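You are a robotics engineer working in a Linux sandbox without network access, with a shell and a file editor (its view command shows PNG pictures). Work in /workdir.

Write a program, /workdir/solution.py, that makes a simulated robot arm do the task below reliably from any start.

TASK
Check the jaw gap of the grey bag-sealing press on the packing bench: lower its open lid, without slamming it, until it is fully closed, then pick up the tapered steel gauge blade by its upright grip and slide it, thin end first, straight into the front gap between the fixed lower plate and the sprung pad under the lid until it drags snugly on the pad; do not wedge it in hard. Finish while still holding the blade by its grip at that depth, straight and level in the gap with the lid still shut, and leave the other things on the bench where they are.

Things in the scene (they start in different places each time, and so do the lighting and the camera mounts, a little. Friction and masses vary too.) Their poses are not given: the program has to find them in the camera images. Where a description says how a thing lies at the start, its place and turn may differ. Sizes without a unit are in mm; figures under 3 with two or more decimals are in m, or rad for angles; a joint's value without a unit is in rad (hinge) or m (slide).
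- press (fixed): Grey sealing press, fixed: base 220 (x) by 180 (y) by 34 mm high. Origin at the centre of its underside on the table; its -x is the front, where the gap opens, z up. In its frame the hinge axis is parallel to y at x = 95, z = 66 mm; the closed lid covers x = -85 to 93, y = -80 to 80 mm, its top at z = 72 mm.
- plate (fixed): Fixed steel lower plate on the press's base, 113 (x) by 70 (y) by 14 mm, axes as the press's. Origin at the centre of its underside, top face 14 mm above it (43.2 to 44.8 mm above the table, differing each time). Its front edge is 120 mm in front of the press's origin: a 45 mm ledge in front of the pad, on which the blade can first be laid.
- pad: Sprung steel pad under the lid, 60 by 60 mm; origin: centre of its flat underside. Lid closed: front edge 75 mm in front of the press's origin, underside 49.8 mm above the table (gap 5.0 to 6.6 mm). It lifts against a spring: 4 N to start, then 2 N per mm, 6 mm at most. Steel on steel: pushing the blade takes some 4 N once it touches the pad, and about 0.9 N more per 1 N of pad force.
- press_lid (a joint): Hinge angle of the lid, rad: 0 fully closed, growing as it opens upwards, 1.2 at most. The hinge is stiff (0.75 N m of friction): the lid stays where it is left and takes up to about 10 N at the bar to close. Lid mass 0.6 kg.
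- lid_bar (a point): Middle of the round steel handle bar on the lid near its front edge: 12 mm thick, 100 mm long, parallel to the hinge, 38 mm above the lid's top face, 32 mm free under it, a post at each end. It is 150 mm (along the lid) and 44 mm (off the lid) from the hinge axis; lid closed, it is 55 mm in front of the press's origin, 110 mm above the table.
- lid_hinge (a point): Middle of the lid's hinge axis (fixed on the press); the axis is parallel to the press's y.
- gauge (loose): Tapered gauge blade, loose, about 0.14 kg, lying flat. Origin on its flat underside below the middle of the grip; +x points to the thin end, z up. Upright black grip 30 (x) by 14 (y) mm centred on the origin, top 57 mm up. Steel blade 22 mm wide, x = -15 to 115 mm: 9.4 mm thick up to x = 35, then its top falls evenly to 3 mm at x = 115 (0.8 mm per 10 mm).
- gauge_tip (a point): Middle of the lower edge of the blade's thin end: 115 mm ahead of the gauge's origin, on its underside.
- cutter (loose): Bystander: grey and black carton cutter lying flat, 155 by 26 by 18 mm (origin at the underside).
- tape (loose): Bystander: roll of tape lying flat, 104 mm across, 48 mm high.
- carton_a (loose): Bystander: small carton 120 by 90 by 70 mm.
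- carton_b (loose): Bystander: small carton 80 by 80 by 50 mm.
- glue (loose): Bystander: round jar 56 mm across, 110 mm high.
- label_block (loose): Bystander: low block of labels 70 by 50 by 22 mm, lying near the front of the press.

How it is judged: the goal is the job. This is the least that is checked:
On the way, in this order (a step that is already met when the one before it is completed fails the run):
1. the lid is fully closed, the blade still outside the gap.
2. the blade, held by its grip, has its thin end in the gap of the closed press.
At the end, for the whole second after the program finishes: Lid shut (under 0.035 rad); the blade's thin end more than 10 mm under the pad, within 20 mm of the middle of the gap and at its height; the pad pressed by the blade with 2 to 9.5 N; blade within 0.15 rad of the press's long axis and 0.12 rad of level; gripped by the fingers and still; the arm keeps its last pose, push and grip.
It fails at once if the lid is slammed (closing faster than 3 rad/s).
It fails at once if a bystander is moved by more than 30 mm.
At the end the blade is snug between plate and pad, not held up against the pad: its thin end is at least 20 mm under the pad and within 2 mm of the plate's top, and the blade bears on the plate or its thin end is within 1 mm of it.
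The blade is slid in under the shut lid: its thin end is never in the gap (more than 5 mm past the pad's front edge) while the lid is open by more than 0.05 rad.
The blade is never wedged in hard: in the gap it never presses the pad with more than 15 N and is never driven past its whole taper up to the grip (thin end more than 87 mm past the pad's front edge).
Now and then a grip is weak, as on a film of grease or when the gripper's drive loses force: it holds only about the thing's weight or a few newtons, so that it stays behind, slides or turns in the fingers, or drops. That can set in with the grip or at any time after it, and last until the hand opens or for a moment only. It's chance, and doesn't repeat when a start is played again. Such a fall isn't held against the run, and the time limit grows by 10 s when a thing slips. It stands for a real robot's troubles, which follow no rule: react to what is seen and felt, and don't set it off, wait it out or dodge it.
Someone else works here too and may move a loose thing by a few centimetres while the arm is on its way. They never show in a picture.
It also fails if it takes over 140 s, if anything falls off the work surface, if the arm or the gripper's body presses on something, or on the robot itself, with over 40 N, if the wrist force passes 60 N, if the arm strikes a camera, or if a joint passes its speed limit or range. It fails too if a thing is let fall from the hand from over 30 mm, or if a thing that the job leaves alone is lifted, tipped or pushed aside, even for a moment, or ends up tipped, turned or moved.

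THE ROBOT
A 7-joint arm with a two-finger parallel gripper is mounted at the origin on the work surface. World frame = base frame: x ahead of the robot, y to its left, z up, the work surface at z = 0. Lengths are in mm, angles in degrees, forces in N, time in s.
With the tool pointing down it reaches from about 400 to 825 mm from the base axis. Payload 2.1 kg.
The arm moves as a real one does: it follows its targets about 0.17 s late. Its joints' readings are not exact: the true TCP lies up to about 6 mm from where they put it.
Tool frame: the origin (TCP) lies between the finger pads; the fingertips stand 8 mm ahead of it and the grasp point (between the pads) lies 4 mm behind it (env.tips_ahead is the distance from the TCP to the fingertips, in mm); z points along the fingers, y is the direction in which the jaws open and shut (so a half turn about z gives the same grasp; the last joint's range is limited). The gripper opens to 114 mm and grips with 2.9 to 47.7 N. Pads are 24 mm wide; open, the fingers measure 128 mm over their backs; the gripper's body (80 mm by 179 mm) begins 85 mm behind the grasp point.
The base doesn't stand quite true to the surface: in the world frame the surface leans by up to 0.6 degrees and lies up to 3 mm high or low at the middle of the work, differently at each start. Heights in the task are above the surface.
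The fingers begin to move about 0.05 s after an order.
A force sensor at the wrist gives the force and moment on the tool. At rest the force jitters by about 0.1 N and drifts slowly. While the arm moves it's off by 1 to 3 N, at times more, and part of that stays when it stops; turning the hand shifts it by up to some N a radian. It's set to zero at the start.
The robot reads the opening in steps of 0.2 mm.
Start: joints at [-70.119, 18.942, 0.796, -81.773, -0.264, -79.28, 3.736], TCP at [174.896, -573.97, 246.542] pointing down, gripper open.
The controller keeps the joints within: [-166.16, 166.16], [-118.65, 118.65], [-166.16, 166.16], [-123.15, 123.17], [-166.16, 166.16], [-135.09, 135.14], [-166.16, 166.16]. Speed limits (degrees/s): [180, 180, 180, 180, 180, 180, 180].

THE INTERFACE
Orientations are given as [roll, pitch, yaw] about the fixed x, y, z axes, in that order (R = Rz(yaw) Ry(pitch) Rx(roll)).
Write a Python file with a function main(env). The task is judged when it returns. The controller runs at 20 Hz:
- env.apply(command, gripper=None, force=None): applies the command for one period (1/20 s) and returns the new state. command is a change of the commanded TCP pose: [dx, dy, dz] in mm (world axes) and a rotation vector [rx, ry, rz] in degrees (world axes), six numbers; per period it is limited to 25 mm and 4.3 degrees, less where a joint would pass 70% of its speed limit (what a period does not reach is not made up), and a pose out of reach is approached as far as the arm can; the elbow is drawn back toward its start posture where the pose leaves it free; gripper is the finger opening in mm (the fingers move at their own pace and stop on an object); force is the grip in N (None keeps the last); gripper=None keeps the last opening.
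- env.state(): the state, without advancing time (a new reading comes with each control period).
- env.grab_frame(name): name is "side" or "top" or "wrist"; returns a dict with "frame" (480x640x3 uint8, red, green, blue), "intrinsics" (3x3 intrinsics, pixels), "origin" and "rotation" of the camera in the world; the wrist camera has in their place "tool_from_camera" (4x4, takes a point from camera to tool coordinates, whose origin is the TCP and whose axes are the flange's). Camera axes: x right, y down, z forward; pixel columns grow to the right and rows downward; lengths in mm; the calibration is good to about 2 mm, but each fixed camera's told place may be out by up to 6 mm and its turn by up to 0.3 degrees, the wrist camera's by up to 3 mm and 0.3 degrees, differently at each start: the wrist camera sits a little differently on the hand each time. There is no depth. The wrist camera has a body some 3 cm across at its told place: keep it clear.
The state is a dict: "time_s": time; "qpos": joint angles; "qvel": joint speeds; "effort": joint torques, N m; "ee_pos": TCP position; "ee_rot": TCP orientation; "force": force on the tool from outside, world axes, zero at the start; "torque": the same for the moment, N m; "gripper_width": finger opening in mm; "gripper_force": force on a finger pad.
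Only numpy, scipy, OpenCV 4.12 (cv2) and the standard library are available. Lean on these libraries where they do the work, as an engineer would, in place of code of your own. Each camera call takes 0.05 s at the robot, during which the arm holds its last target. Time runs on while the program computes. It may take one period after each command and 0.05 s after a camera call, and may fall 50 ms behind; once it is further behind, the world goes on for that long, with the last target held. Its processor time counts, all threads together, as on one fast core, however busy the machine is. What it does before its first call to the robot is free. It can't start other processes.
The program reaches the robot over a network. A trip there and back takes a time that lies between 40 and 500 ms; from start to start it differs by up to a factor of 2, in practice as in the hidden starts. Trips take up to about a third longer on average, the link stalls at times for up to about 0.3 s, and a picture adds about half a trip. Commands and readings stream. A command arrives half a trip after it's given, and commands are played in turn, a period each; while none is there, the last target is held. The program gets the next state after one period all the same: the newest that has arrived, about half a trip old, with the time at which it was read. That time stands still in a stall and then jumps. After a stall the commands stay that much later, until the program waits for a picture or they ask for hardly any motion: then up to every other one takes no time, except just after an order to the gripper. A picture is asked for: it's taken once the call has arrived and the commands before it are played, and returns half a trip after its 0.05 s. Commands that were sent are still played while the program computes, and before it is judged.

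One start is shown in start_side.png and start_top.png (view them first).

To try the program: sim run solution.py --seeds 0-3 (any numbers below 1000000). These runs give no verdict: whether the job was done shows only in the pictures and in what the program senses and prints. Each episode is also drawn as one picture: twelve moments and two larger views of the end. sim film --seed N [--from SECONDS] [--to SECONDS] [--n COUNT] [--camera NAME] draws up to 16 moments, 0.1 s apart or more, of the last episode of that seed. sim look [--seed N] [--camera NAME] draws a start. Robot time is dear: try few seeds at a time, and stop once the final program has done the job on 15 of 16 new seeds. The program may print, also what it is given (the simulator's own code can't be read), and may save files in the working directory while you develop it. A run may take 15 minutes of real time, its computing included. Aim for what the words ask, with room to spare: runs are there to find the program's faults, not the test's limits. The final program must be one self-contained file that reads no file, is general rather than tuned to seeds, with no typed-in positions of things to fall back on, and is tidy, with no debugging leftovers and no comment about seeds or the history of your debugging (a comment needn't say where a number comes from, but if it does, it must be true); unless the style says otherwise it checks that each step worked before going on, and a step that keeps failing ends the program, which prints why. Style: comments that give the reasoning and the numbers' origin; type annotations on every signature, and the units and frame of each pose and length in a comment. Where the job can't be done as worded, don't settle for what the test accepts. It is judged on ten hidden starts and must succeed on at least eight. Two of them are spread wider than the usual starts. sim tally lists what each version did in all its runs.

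View /workdir/start_side.png

View /workdir/start_top.png

```bash
cd /workdir; ls -la; sim --help; sim run --help; sim look --help; sim film --help; nproc; python3 -V
```

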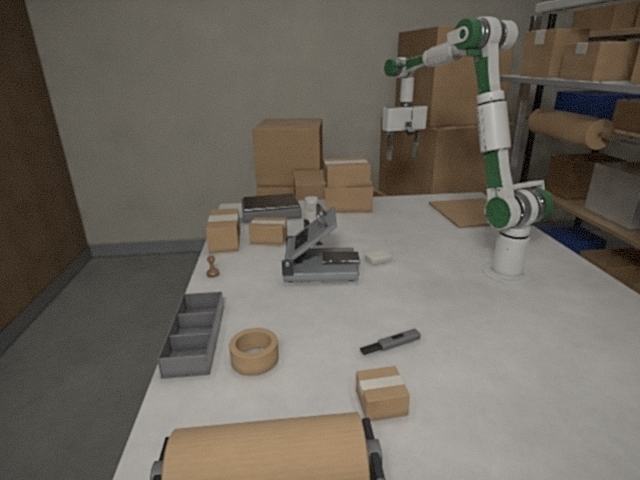

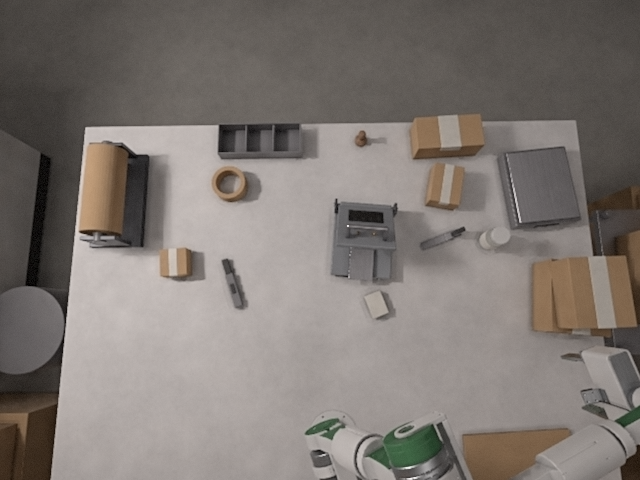

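```text
total 784
drwxr-xr-x  3 agent agent   4096 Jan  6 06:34 .
drwxr-xr-x 23 root  root    4096 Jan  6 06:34 ..
drwxr-xr-x  2 agent agent   4096 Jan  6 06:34 pics
-rw-r--r--  1 agent agent 426299 Jan  1  1970 start_side.png
-rw-r--r--  1 agent agent 359652 Jan  1  1970 start_top.png
usage: sim [-h] {run,look,film,tally} ...

positional arguments:
  {run,look,film,tally}

options:
  -h, --help            show this help message and exit
usage: sim run [-h] [--seeds SEEDS] [--film] program

positional arguments:
  program

options:
  -h, --help     show this help message and exit
  --seeds SEEDS
  --film
usage: sim look [-h] [--seed SEED] [--camera CAMERA]

options:
  -h, --help       show this help message and exit
  --seed SEED
  --camera CAMERA
usage: sim film [-h] [--seed SEED] [--from START] [--to STOP] [--n N]
                [--camera CAMERA]

options:
  -h, --help       show this help message and exit
  --seed SEED
  --from START
  --to STOP
  --n N
  --camera CAMERA
4
Python 3.13.15
```

```bash
cd /workdir; for s in 0 1 2 3 4 5; do sim look --seed $s --camera top; done; sim look --seed 0 --camera wrist; sim look --seed 0; ls -la pics; sim tally; python3 -c "import cv2,scipy,numpy;print(cv2.__version__,scipy.__version__,numpy.__version__)"; pip list 2>/dev/null
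```

```text
picture: /workdir/pics/look_1.png
picture: /workdir/pics/look_2.png
picture: /workdir/pics/look_3.png
picture: /workdir/pics/look_4.png
picture: /workdir/pics/look_5.png
picture: /workdir/pics/look_6.png
picture: /workdir/pics/look_7.png
picture: /workdir/pics/look_8.png
total 2916
drwxr-xr-x 2 agent agent   4096 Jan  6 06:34 .
drwxr-xr-x 3 agent agent   4096 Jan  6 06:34 ..
-rw-r--r-- 1 agent agent 362471 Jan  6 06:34 look_1.png
-rw-r--r-- 1 agent agent 362048 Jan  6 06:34 look_2.png
-rw-r--r-- 1 agent agent 372477 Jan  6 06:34 look_3.png
-rw-r--r-- 1 agent agent 363525 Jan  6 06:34 look_4.png
-rw-r--r-- 1 agent agent 366848 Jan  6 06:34 look_5.png
-rw-r--r-- 1 agent agent 369212 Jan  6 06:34 look_6.png
-rw-r--r-- 1 agent agent 343876 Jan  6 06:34 look_7.png
-rw-r--r-- 1 agent agent 423460 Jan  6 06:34 look_8.png
no runs yet
4.12.0 1.16.1 2.3.5
```

```bash
cd /workdir; python3 -c "
import cv2,numpy as np
im=[cv2.imread(f'pics/look_{i}.png') for i in range(1,9)]
print([i.shape for i in im])
cv2.imwrite('m.png',np.vstack([np.hstack(im[0:3]),np.hstack(im[3:6])]))
"
```

View /workdir/m.png

View /workdir/pics/look_7.png

```text
[(480, 640, 3), (480, 640, 3), (480, 640, 3), (480, 640, 3), (480, 640, 3), (480, 640, 3), (480, 640, 3), (480, 640, 3)]
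```

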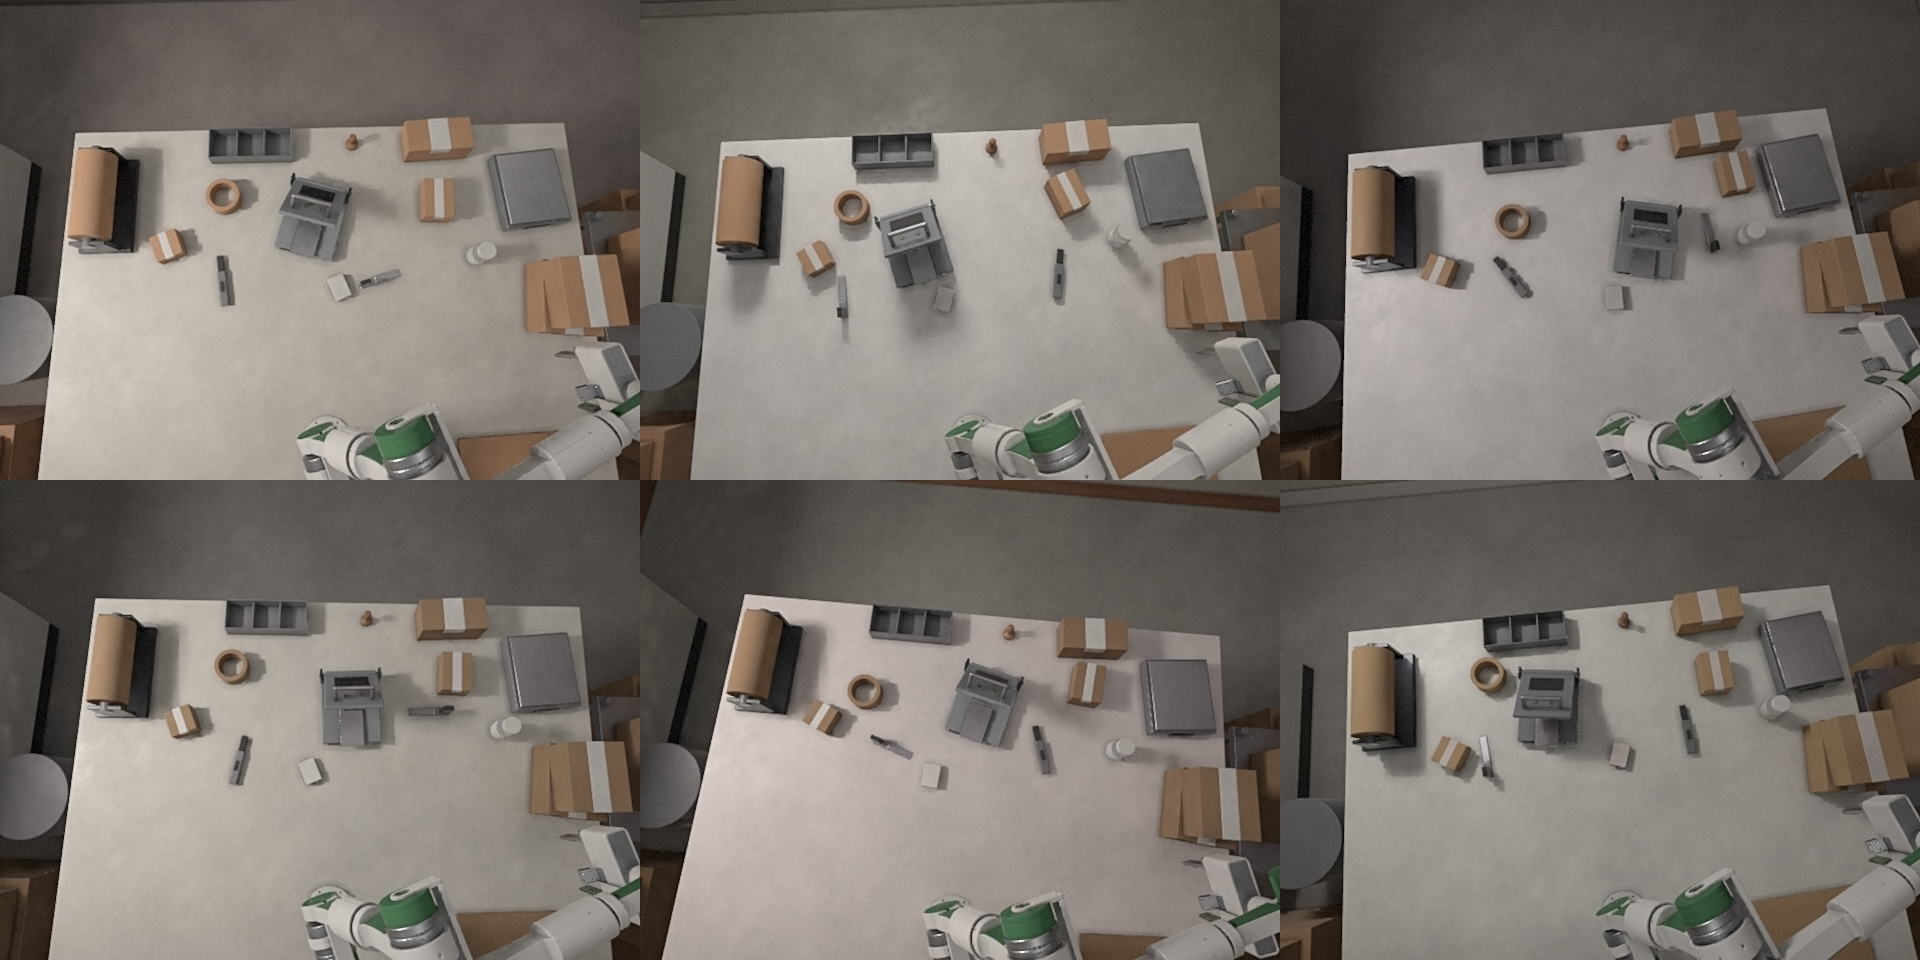

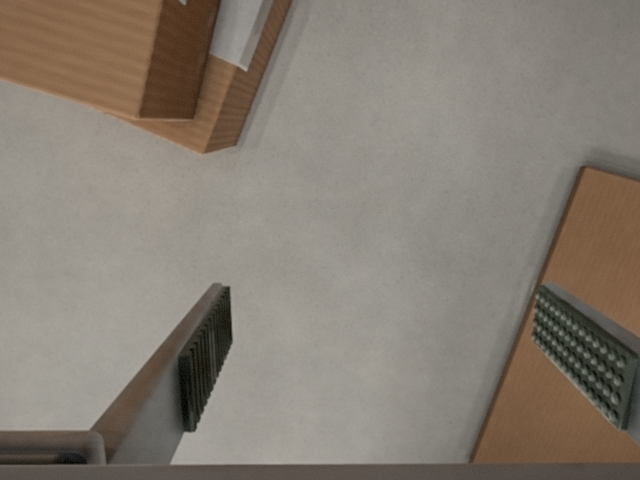

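```bash
cd /workdir; mkdir -p d; cat > p0.py <<'E'
import numpy as np, pickle, time, os
def main(env):
    out={}
    print(env.state(), env.tips_ahead, [a for a in dir(env) if not a.startswith('_')])
    for n in ('top','side','wrist'):
        t=env.state()['time_s']
        f=env.grab_frame(n); out[n]=f
        s=env.apply([0]*6)
        print(n,t,s['time_s'],{k:np.round(v,3).tolist() for k,v in f.items() if k!='frame'})
    k=len([f for f in os.listdir('d') if f.startswith('s0_')])
    pickle.dump(out,open(f'd/s0_{k}.pkl','wb'))
E
sim run p0.py --seeds 0
```

```text
seed 0: ran (3.18 s)
  peaks (forces smoothed over 0.04 s; joint_speed as a share of its limit): {'wrist_N': 0.17, 'joint_speed': 0.0}
  printed:
    {'time_s': 0.0, 'qpos': array([-7.00993924e+01,  1.91786754e+01,  9.89179270e-01, -8.20167371e+01,
           -5.06169300e-04, -7.90890763e+01,  3.74695719e+00]), 'qvel': array([-0.23891807,  0.13822781, -0.15045108, -0.24628415,  0.26537578,
            0.2576175 ,  0.02431353]), 'effort': array([ 3.70941587e-02, -1.91146111e+01, -9.15009298e-01,  1.00642836e+01,
           -4.38494839e-01, -7.59507817e-03,  1.20207561e-02]), 'ee_pos': array([ 178.15523891, -572.48485234,  241.91523201]), 'ee_rot': array([-179.69465799,    0.30243492,  -72.91035894]), 'force': array([0., 0., 0.]), 'torque': array([-0.00172107, -0.00111325, -0.00258876]), 'gripper_force': 0.0, 'gripper_width': 113.62799999999999} 8.0 ['Unreachable', 'apply', 'grab_frame', 'state', 'tips_ahead']
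    top 0.0 0.3917 {'intrinsics': [[416.657, 0.0, 322.968], [0.0, 416.657, 240.946], [0.0, 0.0, 1.0]], 'origin': [315.354, -3.361, 1260.072], 'rotation': [-168.169, 0.445, -91.477]}
    side 0.3917 1.0083 {'intrinsics': [[416.767, 0.0, 324.103], [0.0, 416.767, 238.093], [0.0, 0.0, 1.0]], 'origin': [668.439, 1048.119, 591.861], 'rotation': [-113.235, -1.13, 174.163]}
    wrist 1.0083 1.5667 {'intrinsics': [[500.438, 0.0, 326.675], [0.0, 500.438, 240.684], [0.0, 0.0, 1.0]], 'tool_from_camera': [[0.0, -0.973, -0.231, 68.107], [1.0, 0.0, 0.001, -20.996], [-0.0, -0.231, 0.973, -170.537], [0.0, 0.0, 0.0, 1.0]]}
seed 0 drawn, picture: /workdir/pics/film_1_0.png
1 run
```

```bash
cd /workdir; rm d/*; cat > p0.py <<'E'
import numpy as np, pickle, time, os
def main(env):
    out={n:env.grab_frame(n) for n in ('top','side')}
    k=len([f for f in os.listdir('d') if f.startswith('s0_')])
    pickle.dump(out,open(f'd/s0_{k}.pkl','wb'))
    print(k, env.apply([0]*6)['time_s'])
E
for s in 0 1 2 3 4 5; do sim run p0.py --seeds $s | grep -v peaks; done; ls d
for s in $(seq 6 29); do sim look --seed $s --camera top >/dev/null; done
python3 -c "
import cv2,numpy as np
im=[cv2.imread(f'pics/look_{i}.png')[110:370,110:570] for i in range(9,33)]
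cv2.imwrite('m.png',np.vstack([np.hstack(im[i:i+4]) for i in range(0,24,4)]))
"
```

View /workdir/m.png

```text
seed 0: ran (2.58 s)
  printed:
    0 0.9583
seed 0 drawn, picture: /workdir/pics/film_2_0.png
1 run
seed 1: ran (2.65 s)
  printed:
    1 1.0083
seed 1 drawn, picture: /workdir/pics/film_3_1.png
1 run
seed 2: ran (3.0 s)
  printed:
    2 1.2417
seed 2 drawn, picture: /workdir/pics/film_4_2.png
1 run
seed 3: ran (2.88 s)
  printed:
    3 1.1833
seed 3 drawn, picture: /workdir/pics/film_5_3.png
1 run
seed 4: ran (2.54 s)
  printed:
    4 0.9333
seed 4 drawn, picture: /workdir/pics/film_6_4.png
1 run
seed 5: ran (2.6 s)
  printed:
    5 0.9917
seed 5 drawn, picture: /workdir/pics/film_7_5.png
1 run
s0_0.pkl
s0_1.pkl
s0_2.pkl
s0_3.pkl
s0_4.pkl
s0_5.pkl
```

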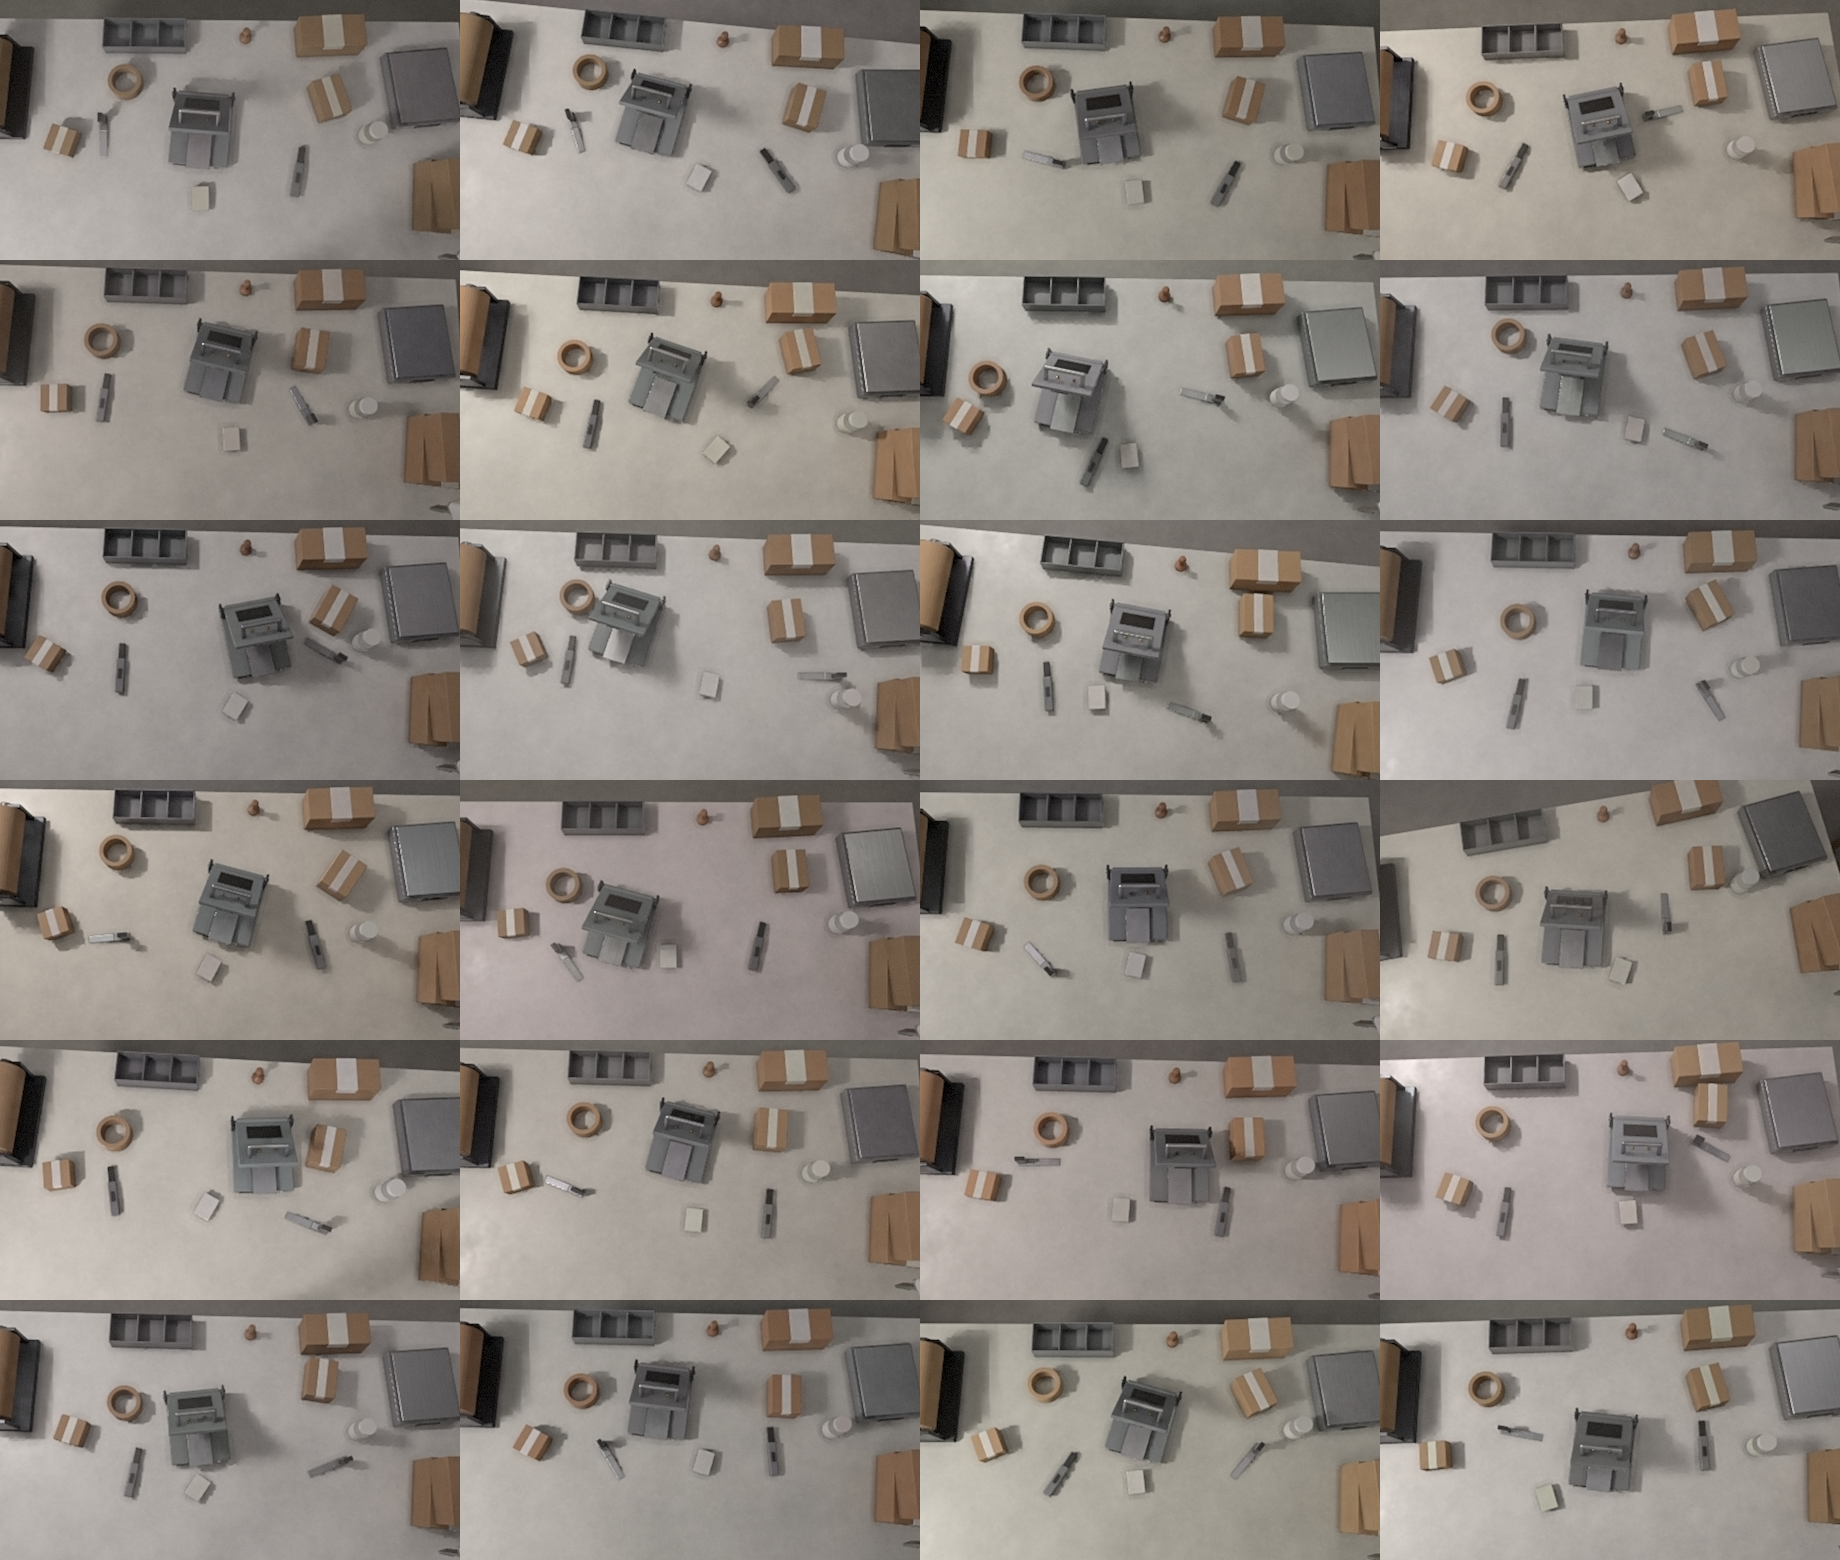

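```bash
cd /workdir; cat > rect.py <<'E'
import cv2,numpy as np,pickle
from scipy.spatial.transform import Rotation as Rot
out=[]
for k in range(6):
    f=pickle.load(open(f'd/s0_{k}.pkl','rb'))['top']
    R=Rot.from_euler('xyz',f['rotation'],degrees=True).as_matrix();o=np.array(f['origin']);K=np.array(f['intrinsics'])
    X,Y=np.meshgrid(np.arange(950,300,-1.5),np.arange(650,-650,-1.5),indexing='ij')
    P=(np.stack([X,Y,0*X+20],-1)-o)@R@K.T
    im=cv2.remap(f['frame'],(P[...,0]/P[...,2]).astype('f4'),(P[...,1]/P[...,2]).astype('f4'),cv2.INTER_CUBIC)
    for x in range(400,1000,100): cv2.putText(im,str(x),(0,int((950-x)/1.5)),0,.4,(255,0,0)); im[int((950-x)/1.5),::6]=(255,0,0)
    for y in range(-600,700,100): cv2.putText(im,str(y),(int((650-y)/1.5),425),0,.4,(255,0,0)); im[::6,int((650-y)/1.5)]=(255,0,0)
    out.append(im[...,::-1]); print(o,f['rotation'])
cv2.imwrite('m.png',np.vstack([np.hstack(out[i:i+2]) for i in (0,2,4)]))
E
python3 rect.py
```

View /workdir/m.png

```text
[ 315.35359558   -3.36073531 1260.07232487] [-168.16852957    0.4446555   -91.4767417 ]
[ 308.22814925   14.92681898 1280.33423445] [-168.17685316    0.49468879  -92.31555772]
[ 306.80159633   22.27693911 1282.88461205] [-167.81334007    0.26989019  -96.09694181]
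[ 309.36081891   10.69093754 1280.09697074] [-169.11248451    0.50203128  -88.67453943]
[ 306.23358107    3.38848015 1286.28529486] [-167.96129149   -0.2857312   -84.93807112]
[ 307.8178595    15.16289173 1268.79148279] [-168.39035788    0.65132397  -96.24176276]
```

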